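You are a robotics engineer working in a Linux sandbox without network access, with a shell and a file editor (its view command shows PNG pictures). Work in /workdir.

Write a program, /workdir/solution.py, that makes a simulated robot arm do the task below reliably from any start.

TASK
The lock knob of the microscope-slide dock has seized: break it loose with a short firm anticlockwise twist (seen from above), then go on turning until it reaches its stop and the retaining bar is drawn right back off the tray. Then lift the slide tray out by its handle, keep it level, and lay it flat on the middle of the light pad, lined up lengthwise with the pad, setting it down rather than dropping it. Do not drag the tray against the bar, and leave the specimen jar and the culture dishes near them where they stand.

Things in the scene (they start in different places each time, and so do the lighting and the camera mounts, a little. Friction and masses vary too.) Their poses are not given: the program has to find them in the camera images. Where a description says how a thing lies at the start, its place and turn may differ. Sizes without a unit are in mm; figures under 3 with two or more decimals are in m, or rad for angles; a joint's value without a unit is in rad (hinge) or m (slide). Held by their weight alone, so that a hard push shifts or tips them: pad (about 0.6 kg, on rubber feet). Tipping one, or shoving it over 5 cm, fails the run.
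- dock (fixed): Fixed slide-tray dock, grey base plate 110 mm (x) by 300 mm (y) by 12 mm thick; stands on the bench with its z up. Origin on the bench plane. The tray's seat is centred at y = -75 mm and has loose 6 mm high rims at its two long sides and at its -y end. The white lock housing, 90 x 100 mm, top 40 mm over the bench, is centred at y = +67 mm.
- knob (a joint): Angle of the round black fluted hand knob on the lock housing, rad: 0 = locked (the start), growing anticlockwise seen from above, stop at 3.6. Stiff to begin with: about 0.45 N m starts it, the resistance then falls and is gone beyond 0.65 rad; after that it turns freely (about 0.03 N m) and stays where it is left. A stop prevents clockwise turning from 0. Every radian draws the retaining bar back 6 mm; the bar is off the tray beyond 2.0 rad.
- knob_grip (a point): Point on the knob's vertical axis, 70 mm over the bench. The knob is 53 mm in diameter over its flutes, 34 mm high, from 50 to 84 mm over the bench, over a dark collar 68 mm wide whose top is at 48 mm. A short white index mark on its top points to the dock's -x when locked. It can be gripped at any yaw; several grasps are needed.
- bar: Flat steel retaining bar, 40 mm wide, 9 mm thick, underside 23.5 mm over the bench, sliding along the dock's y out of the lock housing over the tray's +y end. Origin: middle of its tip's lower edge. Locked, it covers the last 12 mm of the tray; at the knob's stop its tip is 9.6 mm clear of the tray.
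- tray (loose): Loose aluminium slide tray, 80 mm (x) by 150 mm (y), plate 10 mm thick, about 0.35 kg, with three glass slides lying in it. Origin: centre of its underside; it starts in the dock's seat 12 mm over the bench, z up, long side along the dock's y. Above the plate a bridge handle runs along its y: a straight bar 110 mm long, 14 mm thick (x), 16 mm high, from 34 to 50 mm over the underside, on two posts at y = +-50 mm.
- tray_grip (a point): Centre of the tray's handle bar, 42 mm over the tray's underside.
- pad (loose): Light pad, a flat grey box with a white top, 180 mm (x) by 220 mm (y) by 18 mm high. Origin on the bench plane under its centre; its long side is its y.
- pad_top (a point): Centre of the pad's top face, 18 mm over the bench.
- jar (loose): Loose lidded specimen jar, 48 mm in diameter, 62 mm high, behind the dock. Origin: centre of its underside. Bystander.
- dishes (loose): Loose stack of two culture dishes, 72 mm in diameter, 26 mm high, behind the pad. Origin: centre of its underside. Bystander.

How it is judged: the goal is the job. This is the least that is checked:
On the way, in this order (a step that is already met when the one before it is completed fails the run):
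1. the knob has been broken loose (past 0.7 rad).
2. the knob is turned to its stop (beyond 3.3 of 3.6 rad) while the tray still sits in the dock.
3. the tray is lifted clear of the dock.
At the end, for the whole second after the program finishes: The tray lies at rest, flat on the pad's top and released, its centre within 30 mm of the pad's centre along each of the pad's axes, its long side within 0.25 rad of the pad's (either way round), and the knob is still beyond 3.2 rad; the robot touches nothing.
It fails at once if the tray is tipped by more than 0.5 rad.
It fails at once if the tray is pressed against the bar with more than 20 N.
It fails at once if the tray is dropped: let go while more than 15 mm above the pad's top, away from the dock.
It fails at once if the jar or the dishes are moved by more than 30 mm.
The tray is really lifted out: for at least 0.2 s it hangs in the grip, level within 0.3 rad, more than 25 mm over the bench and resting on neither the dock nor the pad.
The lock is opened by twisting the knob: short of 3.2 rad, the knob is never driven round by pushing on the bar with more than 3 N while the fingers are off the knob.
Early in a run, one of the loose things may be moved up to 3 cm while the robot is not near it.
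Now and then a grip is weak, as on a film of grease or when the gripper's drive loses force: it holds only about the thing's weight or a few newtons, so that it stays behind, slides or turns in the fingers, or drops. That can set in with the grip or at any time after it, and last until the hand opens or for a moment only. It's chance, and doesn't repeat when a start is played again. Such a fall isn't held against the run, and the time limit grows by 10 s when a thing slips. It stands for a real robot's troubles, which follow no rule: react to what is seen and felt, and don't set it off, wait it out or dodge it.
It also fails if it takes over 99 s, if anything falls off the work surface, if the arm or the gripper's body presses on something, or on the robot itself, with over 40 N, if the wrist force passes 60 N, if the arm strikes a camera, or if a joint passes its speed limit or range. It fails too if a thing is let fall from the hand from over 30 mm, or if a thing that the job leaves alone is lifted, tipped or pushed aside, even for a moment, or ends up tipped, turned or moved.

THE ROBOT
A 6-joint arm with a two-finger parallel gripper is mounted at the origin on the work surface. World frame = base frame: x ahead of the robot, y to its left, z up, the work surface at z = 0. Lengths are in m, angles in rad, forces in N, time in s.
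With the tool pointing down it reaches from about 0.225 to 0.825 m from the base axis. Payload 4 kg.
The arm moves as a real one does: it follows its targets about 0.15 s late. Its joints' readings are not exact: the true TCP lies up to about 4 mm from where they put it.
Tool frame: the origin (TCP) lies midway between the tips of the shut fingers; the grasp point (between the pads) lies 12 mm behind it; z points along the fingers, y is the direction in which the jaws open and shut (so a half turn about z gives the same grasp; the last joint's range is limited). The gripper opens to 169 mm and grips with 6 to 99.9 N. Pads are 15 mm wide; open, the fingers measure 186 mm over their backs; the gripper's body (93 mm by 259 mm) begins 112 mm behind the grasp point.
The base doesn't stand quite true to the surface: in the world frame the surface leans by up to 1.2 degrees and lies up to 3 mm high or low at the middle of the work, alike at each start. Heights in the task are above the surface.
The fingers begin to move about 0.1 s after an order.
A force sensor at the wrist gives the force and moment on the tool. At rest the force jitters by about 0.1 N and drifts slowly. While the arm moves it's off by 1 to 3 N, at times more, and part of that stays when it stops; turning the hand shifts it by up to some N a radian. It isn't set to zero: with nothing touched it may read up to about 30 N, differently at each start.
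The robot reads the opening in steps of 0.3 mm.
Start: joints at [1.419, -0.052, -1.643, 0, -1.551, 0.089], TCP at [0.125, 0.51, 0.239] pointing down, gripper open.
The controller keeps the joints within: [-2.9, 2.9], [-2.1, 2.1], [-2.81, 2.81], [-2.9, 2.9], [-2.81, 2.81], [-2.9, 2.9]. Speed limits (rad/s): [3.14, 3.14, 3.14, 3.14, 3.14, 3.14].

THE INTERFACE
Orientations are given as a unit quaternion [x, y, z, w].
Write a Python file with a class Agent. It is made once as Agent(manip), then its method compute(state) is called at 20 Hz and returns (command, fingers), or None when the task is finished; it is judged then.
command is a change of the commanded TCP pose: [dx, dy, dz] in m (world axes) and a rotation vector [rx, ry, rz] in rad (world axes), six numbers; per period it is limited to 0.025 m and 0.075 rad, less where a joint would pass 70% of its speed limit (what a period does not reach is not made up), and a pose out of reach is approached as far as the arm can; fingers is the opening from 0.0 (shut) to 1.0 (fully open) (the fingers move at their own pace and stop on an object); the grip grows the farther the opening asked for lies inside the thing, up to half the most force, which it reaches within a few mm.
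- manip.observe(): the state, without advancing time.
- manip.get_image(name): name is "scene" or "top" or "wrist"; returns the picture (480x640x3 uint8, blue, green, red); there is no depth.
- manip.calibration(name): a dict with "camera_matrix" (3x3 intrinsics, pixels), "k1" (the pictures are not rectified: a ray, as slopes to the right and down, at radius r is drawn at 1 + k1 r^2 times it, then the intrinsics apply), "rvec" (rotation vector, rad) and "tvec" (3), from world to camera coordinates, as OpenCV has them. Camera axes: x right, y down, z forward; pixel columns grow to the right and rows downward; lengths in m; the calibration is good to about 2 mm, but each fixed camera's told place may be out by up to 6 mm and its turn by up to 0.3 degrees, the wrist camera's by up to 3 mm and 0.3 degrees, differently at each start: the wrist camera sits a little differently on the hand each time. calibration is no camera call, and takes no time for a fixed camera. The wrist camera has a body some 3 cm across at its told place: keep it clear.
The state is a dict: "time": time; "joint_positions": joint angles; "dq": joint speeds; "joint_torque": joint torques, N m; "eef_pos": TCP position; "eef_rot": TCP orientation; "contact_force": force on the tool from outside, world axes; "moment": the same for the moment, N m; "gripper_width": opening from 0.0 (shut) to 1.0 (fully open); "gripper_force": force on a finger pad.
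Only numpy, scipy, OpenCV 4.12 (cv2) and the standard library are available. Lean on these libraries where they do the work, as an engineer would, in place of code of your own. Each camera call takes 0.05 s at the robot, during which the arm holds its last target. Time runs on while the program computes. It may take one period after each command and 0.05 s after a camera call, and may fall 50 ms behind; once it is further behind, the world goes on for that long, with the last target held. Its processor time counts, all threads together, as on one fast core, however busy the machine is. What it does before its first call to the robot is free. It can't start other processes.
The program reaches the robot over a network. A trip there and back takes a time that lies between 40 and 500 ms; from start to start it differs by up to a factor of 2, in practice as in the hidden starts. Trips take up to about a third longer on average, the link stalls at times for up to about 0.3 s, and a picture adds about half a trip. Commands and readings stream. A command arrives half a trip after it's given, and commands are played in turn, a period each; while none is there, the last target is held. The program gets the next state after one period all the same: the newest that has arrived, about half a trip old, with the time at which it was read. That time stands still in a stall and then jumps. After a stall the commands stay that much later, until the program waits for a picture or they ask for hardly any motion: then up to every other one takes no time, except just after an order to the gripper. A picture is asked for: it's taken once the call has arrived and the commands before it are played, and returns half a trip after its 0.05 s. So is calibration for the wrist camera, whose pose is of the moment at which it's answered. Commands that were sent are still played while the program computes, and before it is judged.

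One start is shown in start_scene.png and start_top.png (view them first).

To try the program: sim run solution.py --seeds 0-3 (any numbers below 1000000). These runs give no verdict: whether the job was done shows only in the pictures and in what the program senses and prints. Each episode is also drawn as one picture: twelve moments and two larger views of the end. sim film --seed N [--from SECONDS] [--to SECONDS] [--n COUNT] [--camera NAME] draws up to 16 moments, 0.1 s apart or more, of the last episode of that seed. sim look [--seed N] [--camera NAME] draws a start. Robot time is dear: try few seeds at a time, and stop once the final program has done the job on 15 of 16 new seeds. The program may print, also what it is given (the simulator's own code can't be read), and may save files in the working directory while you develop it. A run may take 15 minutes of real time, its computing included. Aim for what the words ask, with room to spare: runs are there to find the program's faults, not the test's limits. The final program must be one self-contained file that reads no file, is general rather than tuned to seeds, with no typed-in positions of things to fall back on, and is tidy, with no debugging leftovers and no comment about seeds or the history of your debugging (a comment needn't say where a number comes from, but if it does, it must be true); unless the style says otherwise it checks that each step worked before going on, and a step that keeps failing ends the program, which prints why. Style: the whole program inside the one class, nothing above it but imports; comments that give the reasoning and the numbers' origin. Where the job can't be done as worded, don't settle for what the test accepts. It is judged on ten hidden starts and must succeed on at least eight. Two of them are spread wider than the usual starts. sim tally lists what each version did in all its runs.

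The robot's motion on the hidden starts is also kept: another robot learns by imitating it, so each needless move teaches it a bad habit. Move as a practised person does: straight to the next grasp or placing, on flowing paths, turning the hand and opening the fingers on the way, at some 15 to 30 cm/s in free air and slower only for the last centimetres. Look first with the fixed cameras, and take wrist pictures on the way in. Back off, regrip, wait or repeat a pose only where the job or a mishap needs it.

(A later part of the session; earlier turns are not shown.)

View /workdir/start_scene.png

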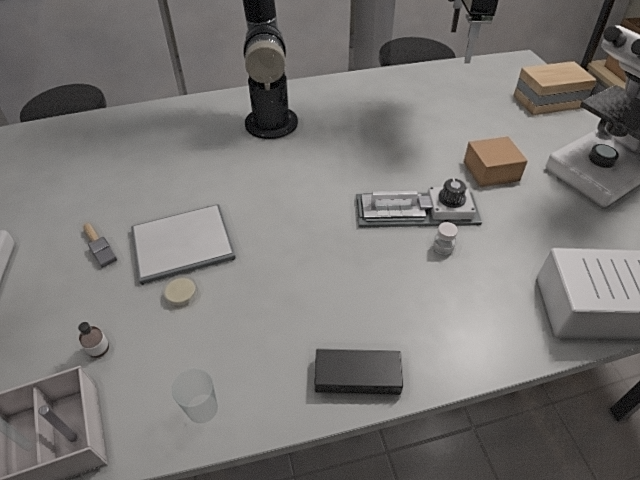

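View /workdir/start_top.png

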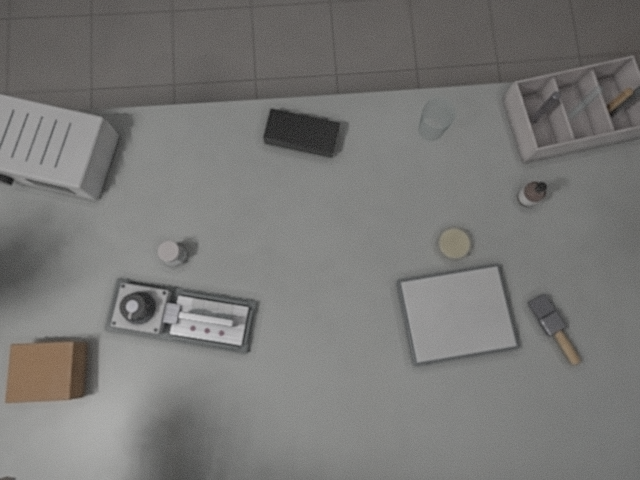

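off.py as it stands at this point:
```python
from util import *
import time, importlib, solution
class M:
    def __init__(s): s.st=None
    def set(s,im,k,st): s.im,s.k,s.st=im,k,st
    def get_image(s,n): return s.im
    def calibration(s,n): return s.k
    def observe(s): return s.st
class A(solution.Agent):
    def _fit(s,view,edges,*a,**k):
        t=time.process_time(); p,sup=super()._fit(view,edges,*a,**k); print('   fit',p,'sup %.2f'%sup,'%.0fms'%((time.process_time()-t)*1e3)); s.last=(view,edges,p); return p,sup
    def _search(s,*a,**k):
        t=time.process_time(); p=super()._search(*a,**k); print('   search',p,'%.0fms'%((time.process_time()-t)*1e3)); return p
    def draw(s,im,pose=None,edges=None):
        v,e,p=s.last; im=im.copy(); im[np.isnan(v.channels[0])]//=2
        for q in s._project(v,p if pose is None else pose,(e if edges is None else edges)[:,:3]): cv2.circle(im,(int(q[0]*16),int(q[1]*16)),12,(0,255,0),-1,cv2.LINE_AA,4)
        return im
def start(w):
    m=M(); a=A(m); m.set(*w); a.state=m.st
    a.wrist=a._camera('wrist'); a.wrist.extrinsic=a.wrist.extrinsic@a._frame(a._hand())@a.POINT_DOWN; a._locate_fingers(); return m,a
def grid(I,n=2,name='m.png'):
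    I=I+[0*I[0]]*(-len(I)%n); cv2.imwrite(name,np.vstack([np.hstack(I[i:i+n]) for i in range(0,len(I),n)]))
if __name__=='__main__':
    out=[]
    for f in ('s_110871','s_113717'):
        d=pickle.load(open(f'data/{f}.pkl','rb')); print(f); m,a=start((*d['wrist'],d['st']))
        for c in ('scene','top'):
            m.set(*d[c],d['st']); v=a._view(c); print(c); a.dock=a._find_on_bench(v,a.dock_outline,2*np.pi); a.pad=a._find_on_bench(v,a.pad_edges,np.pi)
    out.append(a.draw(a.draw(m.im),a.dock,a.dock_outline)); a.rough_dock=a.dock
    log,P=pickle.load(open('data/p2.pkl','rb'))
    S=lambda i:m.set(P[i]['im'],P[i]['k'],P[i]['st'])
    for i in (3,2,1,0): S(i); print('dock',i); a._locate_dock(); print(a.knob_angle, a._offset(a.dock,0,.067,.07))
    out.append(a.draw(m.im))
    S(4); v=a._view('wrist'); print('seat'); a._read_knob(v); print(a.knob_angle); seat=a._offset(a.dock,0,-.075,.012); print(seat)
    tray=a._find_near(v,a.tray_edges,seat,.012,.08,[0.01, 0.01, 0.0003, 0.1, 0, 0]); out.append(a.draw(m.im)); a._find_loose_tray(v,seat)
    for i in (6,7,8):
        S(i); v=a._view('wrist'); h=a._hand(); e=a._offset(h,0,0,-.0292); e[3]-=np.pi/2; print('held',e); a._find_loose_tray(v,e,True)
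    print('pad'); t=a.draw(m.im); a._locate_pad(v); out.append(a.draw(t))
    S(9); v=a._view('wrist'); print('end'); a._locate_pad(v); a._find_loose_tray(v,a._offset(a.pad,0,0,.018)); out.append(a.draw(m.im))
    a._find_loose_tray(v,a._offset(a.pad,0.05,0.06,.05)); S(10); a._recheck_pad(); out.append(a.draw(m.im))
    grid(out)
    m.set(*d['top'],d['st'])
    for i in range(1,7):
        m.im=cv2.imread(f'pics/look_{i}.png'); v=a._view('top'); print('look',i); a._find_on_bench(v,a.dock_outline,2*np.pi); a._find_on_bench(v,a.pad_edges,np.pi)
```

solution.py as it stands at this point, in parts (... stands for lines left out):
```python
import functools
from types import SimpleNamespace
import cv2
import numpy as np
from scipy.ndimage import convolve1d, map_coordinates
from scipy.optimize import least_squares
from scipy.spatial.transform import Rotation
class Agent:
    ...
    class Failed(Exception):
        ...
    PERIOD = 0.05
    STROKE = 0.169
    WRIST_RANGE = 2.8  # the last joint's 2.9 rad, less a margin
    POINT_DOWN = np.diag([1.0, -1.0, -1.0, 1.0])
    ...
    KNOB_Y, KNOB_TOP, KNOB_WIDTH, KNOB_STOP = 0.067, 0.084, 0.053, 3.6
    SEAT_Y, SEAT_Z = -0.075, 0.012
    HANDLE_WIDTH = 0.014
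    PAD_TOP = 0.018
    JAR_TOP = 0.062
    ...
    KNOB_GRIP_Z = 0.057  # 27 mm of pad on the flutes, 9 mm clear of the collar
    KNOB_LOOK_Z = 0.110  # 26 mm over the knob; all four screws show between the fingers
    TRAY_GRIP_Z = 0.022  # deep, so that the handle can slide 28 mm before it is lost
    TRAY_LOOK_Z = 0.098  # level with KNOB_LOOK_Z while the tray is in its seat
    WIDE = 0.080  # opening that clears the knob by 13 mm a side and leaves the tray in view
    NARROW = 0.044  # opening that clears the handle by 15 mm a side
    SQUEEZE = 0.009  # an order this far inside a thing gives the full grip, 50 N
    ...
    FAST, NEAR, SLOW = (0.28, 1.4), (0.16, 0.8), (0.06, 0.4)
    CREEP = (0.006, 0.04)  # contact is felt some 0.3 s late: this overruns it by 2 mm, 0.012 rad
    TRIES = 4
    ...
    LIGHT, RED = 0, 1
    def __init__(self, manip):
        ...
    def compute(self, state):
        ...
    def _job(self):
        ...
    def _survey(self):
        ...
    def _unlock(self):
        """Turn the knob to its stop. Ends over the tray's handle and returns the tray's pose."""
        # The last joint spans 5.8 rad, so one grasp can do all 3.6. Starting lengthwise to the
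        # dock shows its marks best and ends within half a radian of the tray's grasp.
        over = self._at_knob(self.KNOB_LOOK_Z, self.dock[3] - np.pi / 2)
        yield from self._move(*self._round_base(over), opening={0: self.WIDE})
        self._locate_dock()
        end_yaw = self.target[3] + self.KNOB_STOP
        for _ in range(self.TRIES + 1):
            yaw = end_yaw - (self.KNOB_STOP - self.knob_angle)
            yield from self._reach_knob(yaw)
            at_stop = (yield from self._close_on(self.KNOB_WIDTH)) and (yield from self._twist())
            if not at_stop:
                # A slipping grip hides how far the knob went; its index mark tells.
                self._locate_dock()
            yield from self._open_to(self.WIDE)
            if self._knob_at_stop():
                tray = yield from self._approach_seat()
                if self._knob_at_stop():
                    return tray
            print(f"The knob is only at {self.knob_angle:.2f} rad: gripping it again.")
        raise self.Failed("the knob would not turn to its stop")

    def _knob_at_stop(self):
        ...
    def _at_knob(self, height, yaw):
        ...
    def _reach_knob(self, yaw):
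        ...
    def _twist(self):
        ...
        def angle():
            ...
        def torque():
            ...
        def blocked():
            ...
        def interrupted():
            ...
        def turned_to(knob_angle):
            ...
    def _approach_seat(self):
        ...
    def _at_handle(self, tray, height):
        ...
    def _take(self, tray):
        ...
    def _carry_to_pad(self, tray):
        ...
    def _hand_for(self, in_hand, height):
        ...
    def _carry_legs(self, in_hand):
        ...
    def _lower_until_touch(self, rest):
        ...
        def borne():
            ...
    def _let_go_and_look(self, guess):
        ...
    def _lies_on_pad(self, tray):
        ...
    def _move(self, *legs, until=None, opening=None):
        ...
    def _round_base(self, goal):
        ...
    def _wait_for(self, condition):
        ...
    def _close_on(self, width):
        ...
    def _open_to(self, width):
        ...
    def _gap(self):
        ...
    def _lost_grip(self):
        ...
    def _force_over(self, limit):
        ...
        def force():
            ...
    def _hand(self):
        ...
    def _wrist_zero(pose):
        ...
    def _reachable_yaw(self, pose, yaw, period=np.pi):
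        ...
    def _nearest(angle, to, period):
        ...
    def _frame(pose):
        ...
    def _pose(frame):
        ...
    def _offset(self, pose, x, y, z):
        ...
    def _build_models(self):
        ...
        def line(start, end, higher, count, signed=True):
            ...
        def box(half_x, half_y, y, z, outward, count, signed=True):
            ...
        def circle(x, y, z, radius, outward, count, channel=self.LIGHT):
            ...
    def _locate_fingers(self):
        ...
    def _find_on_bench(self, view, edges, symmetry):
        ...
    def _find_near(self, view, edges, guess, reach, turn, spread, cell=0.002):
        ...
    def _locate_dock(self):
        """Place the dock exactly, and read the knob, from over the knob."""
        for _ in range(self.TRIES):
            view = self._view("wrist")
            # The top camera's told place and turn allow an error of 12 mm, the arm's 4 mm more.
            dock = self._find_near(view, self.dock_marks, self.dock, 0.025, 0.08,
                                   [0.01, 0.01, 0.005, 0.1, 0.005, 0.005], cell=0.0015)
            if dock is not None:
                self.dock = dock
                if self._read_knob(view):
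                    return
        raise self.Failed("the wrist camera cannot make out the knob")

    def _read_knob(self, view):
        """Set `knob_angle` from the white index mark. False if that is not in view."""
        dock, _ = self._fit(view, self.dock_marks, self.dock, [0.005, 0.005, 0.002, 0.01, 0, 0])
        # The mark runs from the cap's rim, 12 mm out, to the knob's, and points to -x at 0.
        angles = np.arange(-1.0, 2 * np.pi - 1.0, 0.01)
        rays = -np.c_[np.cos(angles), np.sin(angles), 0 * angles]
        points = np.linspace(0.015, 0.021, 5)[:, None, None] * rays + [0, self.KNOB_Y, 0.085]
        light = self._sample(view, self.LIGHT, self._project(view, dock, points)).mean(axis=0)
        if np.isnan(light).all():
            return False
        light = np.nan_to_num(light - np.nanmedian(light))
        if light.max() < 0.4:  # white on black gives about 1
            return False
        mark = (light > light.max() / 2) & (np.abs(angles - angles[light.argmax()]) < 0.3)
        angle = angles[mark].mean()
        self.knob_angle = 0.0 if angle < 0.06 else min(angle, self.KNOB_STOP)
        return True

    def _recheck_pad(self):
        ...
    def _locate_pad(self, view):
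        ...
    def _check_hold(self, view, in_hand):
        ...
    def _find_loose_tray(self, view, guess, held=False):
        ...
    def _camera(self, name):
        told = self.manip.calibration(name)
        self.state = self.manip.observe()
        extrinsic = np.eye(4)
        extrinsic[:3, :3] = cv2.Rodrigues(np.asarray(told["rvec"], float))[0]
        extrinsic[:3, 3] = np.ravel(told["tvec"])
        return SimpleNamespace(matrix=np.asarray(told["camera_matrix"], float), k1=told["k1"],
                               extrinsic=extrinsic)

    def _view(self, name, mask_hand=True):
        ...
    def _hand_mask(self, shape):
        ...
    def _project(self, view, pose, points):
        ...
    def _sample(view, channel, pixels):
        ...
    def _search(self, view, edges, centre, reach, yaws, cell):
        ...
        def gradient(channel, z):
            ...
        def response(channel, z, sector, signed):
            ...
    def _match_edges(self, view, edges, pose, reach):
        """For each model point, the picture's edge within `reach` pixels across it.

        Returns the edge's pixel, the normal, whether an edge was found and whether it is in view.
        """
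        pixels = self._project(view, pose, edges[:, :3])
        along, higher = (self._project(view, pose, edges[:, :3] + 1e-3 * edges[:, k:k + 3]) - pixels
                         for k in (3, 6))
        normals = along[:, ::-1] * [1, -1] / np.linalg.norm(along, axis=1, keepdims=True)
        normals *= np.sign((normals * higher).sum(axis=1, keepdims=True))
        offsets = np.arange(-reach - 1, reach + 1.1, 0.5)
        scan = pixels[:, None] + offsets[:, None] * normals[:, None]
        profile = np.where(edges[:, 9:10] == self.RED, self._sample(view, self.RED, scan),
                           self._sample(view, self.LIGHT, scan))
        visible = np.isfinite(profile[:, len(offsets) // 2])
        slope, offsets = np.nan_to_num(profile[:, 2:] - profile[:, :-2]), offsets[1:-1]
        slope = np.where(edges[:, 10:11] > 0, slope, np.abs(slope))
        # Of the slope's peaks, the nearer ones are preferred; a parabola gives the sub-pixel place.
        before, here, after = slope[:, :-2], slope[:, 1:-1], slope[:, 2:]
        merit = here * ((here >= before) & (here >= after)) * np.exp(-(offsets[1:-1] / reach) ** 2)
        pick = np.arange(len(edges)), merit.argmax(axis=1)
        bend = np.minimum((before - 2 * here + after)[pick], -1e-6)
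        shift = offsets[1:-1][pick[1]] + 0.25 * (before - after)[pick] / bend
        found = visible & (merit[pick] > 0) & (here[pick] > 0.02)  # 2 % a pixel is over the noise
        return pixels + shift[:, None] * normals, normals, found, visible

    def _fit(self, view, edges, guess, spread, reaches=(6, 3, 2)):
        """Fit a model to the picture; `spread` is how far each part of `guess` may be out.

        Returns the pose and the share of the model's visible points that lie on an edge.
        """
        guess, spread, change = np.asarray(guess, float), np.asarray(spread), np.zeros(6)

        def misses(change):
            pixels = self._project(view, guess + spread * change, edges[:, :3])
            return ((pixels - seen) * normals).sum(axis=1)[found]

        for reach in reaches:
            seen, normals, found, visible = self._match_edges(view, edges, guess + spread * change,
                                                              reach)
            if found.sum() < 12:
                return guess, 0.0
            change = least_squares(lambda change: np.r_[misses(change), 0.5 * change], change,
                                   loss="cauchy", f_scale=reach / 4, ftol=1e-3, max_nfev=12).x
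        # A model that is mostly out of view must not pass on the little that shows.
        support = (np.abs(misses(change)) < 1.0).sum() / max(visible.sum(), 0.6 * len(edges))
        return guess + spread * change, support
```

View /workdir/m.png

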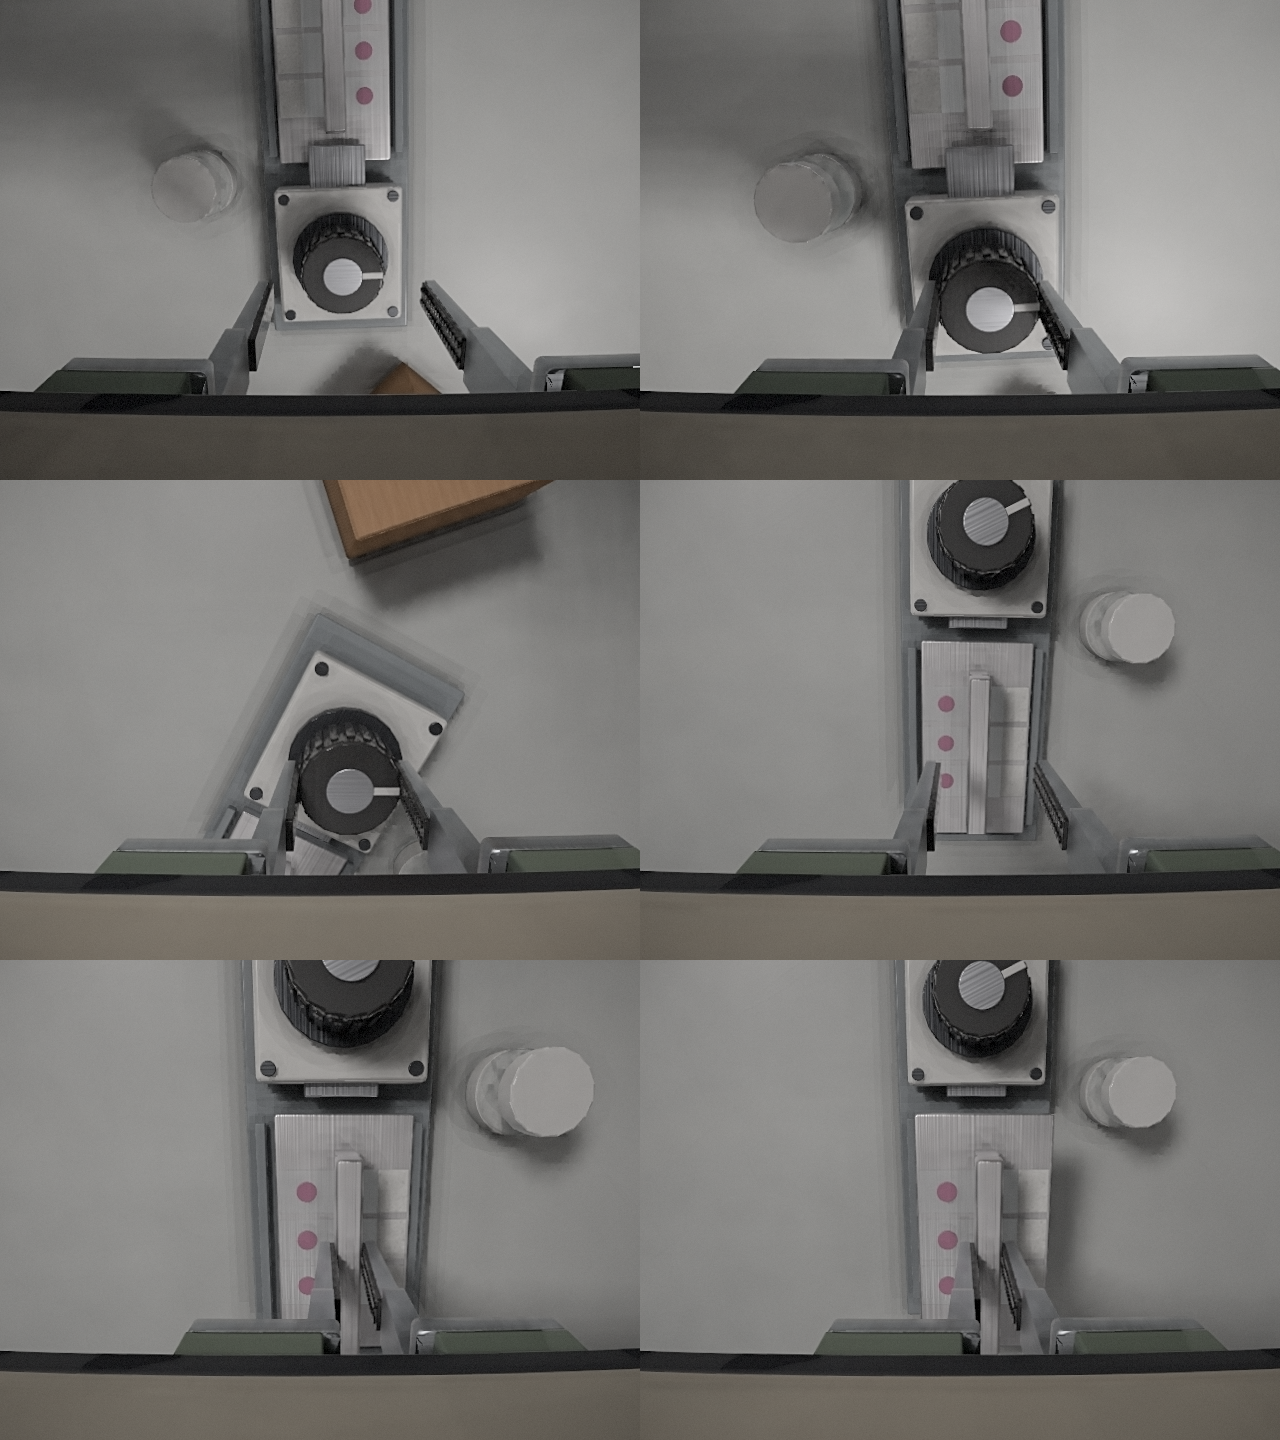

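```bash
cd /workdir; python3 - <<'E'
s=open('solution.py').read()
def rep(a,b):
    global s
    assert s.count(a)==1,(a,s.count(a)); s=s.replace(a,b)
rep('''            if not at_stop:
                # A slipping grip hides how far the knob went; its index mark tells.
                self._locate_dock()
            yield from self._open_to(self.WIDE)
''','''            yield from self._open_to(self.WIDE)
            if not at_stop:
                # A slipping grip hides how far the knob went; its index mark tells.
                self._locate_dock()
''')
rep("if light.max() < 0.4:  # white on black gives about 1","if light.max() < 0.2:  # white on black gives about 0.8, half that in a finger's shadow")
rep('''        slope, offsets = np.nan_to_num(profile[:, 2:] - profile[:, :-2]), offsets[1:-1]
''','''        # Back from logs to ratios, in which a blurred edge is steepest at its true place.
        profile = np.exp(profile - profile[:, [len(offsets) // 2]])
        slope, offsets = np.nan_to_num(profile[:, 2:] - profile[:, :-2]), offsets[1:-1]
''')
rep("(np.abs(misses(change)) < 1.0).sum()","(np.abs(misses(change)) < view.tolerance).sum()")
rep('''        return SimpleNamespace(matrix=np.asarray(told["camera_matrix"], float), k1=told["k1"],
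                               extrinsic=extrinsic)''','''        # `tolerance`, in pixels, is how far an edge may lie from its model. The fixed cameras run
        # neighbouring edges together, and are used before the bench's height is known.
        return SimpleNamespace(matrix=np.asarray(told["camera_matrix"], float), k1=told["k1"],
                               extrinsic=extrinsic, tolerance=1.0 if name == "wrist" else 1.6)''')
rep("self.dock, 0.025, 0.08,","self.dock, 0.03, 0.08,")
open('solution.py','w').write(s)
E
sed -i 's/for i in (3,2,1,0)/for i in (3,1,0)/' off.py; OMP_NUM_THREADS=1 python3 off.py
```

View /workdir/m.png

```text
s_110871
   fit [ 0.     -0.0023  0.0003 -0.0039  0.      0.    ] sup 1.00 10ms
scene
   search [ 0.576  -0.268   0.      0.2884  0.      0.    ] 113ms
   fit [ 0.5706 -0.271   0.      0.2555  0.      0.    ] sup 0.79 9ms
   search [ 0.568   0.268   0.     -0.0308  0.      0.    ] 36ms
   fit [ 0.5702  0.269   0.     -0.0527  0.      0.    ] sup 1.00 7ms
top
   search [ 0.556  -0.26    0.      0.2884  0.      0.    ] 92ms
   fit [ 0.554  -0.2602  0.      0.2708  0.      0.    ] sup 0.89 7ms
   search [ 0.564   0.28    0.     -0.0308  0.      0.    ] 35ms
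   fit [ 0.5636  0.2808  0.     -0.0558  0.      0.    ] sup 0.68 9ms
s_113717
   fit [-0.0004  0.0003  0.     -0.0057  0.      0.    ] sup 1.00 7ms
scene
   search [ 0.476   0.26    0.     -0.2716  0.      0.    ] 94ms
   fit [ 0.4701  0.264   0.     -0.3392  0.      0.    ] sup 0.68 13ms
   search [ 0.456  -0.076   0.      0.1092  0.      0.    ] 39ms
   fit [ 0.4565 -0.0798  0.      0.1375  0.      0.    ] sup 0.79 9ms
top
   search [ 0.488   0.26    0.     -0.2716  0.      0.    ] 103ms
   fit [ 0.4882  0.261   0.     -0.2709  0.      0.    ] sup 0.75 7ms
   search [ 0.472  -0.08    0.      0.1092  0.      0.    ] 34ms
   fit [ 0.4693 -0.0771  0.      0.1354  0.      0.    ] sup 1.00 8ms
dock 3
   search [ 0.4792  0.255   0.     -0.2709  0.      0.    ] 13ms
   fit [ 0.4774  0.2561  0.002  -0.2849  0.0055  0.0126] sup 0.97 11ms
   fit [ 0.4774  0.2561  0.0021 -0.2849  0.0055  0.0126] sup 0.97 7ms
3.515000000000004 [ 0.4971  0.32    0.0722 -0.2849  0.0055  0.0126]
dock 1
   search [ 0.4774  0.2561  0.002  -0.2849  0.      0.    ] 13ms
   fit [ 0.4776  0.2565  0.002  -0.2848 -0.0004  0.0022] sup 0.97 11ms
   fit [ 0.4776  0.2565  0.0019 -0.2851 -0.0004  0.0022] sup 0.97 7ms
0.0 [ 0.4966  0.3208  0.0719 -0.2848 -0.0004  0.0022]
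dock 0
   search [ 0.4791  0.2565  0.002  -0.2848  0.      0.    ] 12ms
   fit [ 0.4784  0.2564  0.0018 -0.2944  0.0021  0.002 ] sup 1.00 8ms
   fit [ 0.4784  0.2564  0.0018 -0.2944  0.0021  0.002 ] sup 0.99 7ms
0.0 [ 0.498   0.3204  0.0719 -0.2944  0.0021  0.002 ]
seat
   fit [ 0.4761  0.2551  0.003  -0.3126  0.0021  0.002 ] sup 0.20 12ms
3.3450000000000033
[ 0.4567  0.1846  0.0137 -0.2944  0.0021  0.002 ]
   search [ 0.4527  0.1786  0.0137 -0.2944  0.      0.    ] 6ms
   fit [ 0.4532  0.1785  0.0103 -0.3052  0.0021  0.002 ] sup 0.88 10ms
   fit [ 0.454   0.1887  0.0288 -0.3149  0.0514  0.2937] sup 0.49 15ms
   search [ 0.4542  0.1796  0.0138 -0.2616  0.      0.    ] 65ms
   fit [ 0.4531  0.1785  0.0103 -0.3053  0.0087  0.0122] sup 0.85 11ms
   fit [ 0.4531  0.1785  0.0104 -0.3054  0.0088  0.0125] sup 0.85 13ms
   fit [ 0.4544  0.1782  0.0165 -0.3019 -0.0863 -0.2397] sup 0.89 15ms
   fit [ 0.4531  0.1785  0.0104 -0.3054  0.0089  0.0141] sup 0.85 13ms
   fit [ 0.4531  0.1785  0.0103 -0.3053  0.0087  0.0114] sup 0.85 14ms
held [ 0.4584  0.1845  0.0171 -0.2842  0.0004 -0.0037]
   fit [ 0.4571  0.1839  0.0114 -0.2884  0.0065  0.0421] sup 0.82 10ms
held [ 0.4581  0.1844  0.0749 -0.2866 -0.     -0.0029]
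   fit [ 0.4569  0.1835  0.0691 -0.2902 -0.0128  0.0358] sup 0.75 11ms
   search [ 0.4656  0.2119  0.0649 -0.2866  0.      0.    ] 5ms
   fit [ 0.4662  0.2111  0.0675 -0.2819 -0.032  -0.1291] sup 0.61 13ms
   fit [ 0.4661  0.211   0.0671 -0.2821 -0.0316 -0.12  ] sup 0.62 13ms
   fit [ 0.4663  0.2112  0.0678 -0.2822 -0.0337 -0.14  ] sup 0.56 18ms
   fit [ 0.4662  0.211   0.0674 -0.2821 -0.0308 -0.1295] sup 0.61 15ms
   fit [ 0.4664  0.2116  0.0686 -0.278  -0.0401 -0.148 ] sup 0.57 15ms
held [ 0.4636 -0.0769  0.0741  0.1314  0.0009 -0.0029]
   fit [ 0.463  -0.0782  0.0673  0.1268  0.0313 -0.0101] sup 0.92 10ms
pad
   search [ 0.4603 -0.0771  0.      0.1354  0.      0.    ] 5ms
   fit [ 0.4614 -0.0769  0.0025  0.1448  0.0135  0.0001] sup 1.00 12ms
end
   search [ 0.4614 -0.0769  0.0025  0.1448  0.      0.    ] 5ms
   fit [ 0.4611 -0.078   0.0031  0.1434  0.0134  0.0001] sup 1.00 9ms
   fit [ 0.4619 -0.0783  0.0143  0.1272  0.0064  0.0385] sup 0.82 11ms
   fit [ 0.502  -0.0122  0.0539  0.1434  0.0134  0.0001] sup 0.00 1ms
   search [ 0.4195 -0.0847  0.0138 -3.0216  0.      0.    ] 64ms
   fit [ 0.4206 -0.0827  0.0171 -3.0103  0.0634 -0.067 ] sup 0.88 12ms
   fit [ 0.4206 -0.0827  0.0173 -3.0109  0.0662 -0.067 ] sup 0.87 13ms
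   fit [ 0.4206 -0.0828  0.017  -3.0098  0.062  -0.0657] sup 0.89 11ms
   fit [ 0.4206 -0.0827  0.017  -3.0102  0.0631 -0.0673] sup 0.88 13ms
   fit [ 0.4206 -0.0827  0.0172 -3.0107  0.065  -0.0675] sup 0.87 14ms
   search [ 0.4211 -0.086   0.      0.1434  0.      0.    ] 6ms
   fit [ 0.4207 -0.0864  0.      0.137   0.      0.    ] sup 0.52 8ms
look 1
   search [ 0.564  -0.268   0.      0.2884  0.      0.    ] 121ms
   fit [ 0.5642 -0.2695  0.      0.2869  0.      0.    ] sup 0.96 7ms
   search [ 0.568   0.26    0.     -0.0308  0.      0.    ] 38ms
   fit [ 0.5663  0.2587  0.     -0.0388  0.      0.    ] sup 1.00 8ms
look 2
   search [ 0.572   0.24    0.     -0.2016  0.      0.    ] 98ms
   fit [ 0.5728  0.2416  0.     -0.1732  0.      0.    ] sup 0.84 8ms
   search [ 0.564  -0.236   0.     -0.1708  0.      0.    ] 36ms
   fit [ 0.5636 -0.2363  0.     -0.1926  0.      0.    ] sup 1.00 7ms
look 3
   search [ 0.476  -0.288   0.      0.0084  0.      0.    ] 108ms
   fit [ 0.4777 -0.2875  0.      0.0015  0.      0.    ] sup 0.88 10ms
   search [ 0.456   0.228   0.     -0.2408  0.      0.    ] 37ms
   fit [ 0.4581  0.2285  0.     -0.2512  0.      0.    ] sup 1.00 9ms
look 4
   search [ 0.644   0.044   0.     -0.3416  0.      0.    ] 97ms
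   fit [ 0.6439  0.0431  0.     -0.3453  0.      0.    ] sup 0.82 7ms
   search [ 0.484  -0.224   0.     -0.3108  0.      0.    ] 35ms
   fit [ 0.4844 -0.2231  0.     -0.3132  0.      0.    ] sup 1.00 7ms
look 5
   search [ 0.596  -0.284   0.     -0.0616  0.      0.    ] 100ms
   fit [ 0.5975 -0.2861  0.     -0.0513  0.      0.    ] sup 0.88 9ms
   search [ 0.564   0.124   0.     -0.1708  0.      0.    ] 36ms
   fit [ 0.5637  0.124   0.     -0.2005  0.      0.    ] sup 1.00 8ms
look 6
   search [ 0.476   0.24    0.     -0.0616  0.      0.    ] 108ms
   fit [ 0.4737  0.2401  0.     -0.0969  0.      0.    ] sup 0.89 10ms
   search [ 0.464  -0.12    0.     -0.1708  0.      0.    ] 38ms
   fit [ 0.4628 -0.1214  0.     -0.1389  0.      0.    ] sup 1.00 8ms
```

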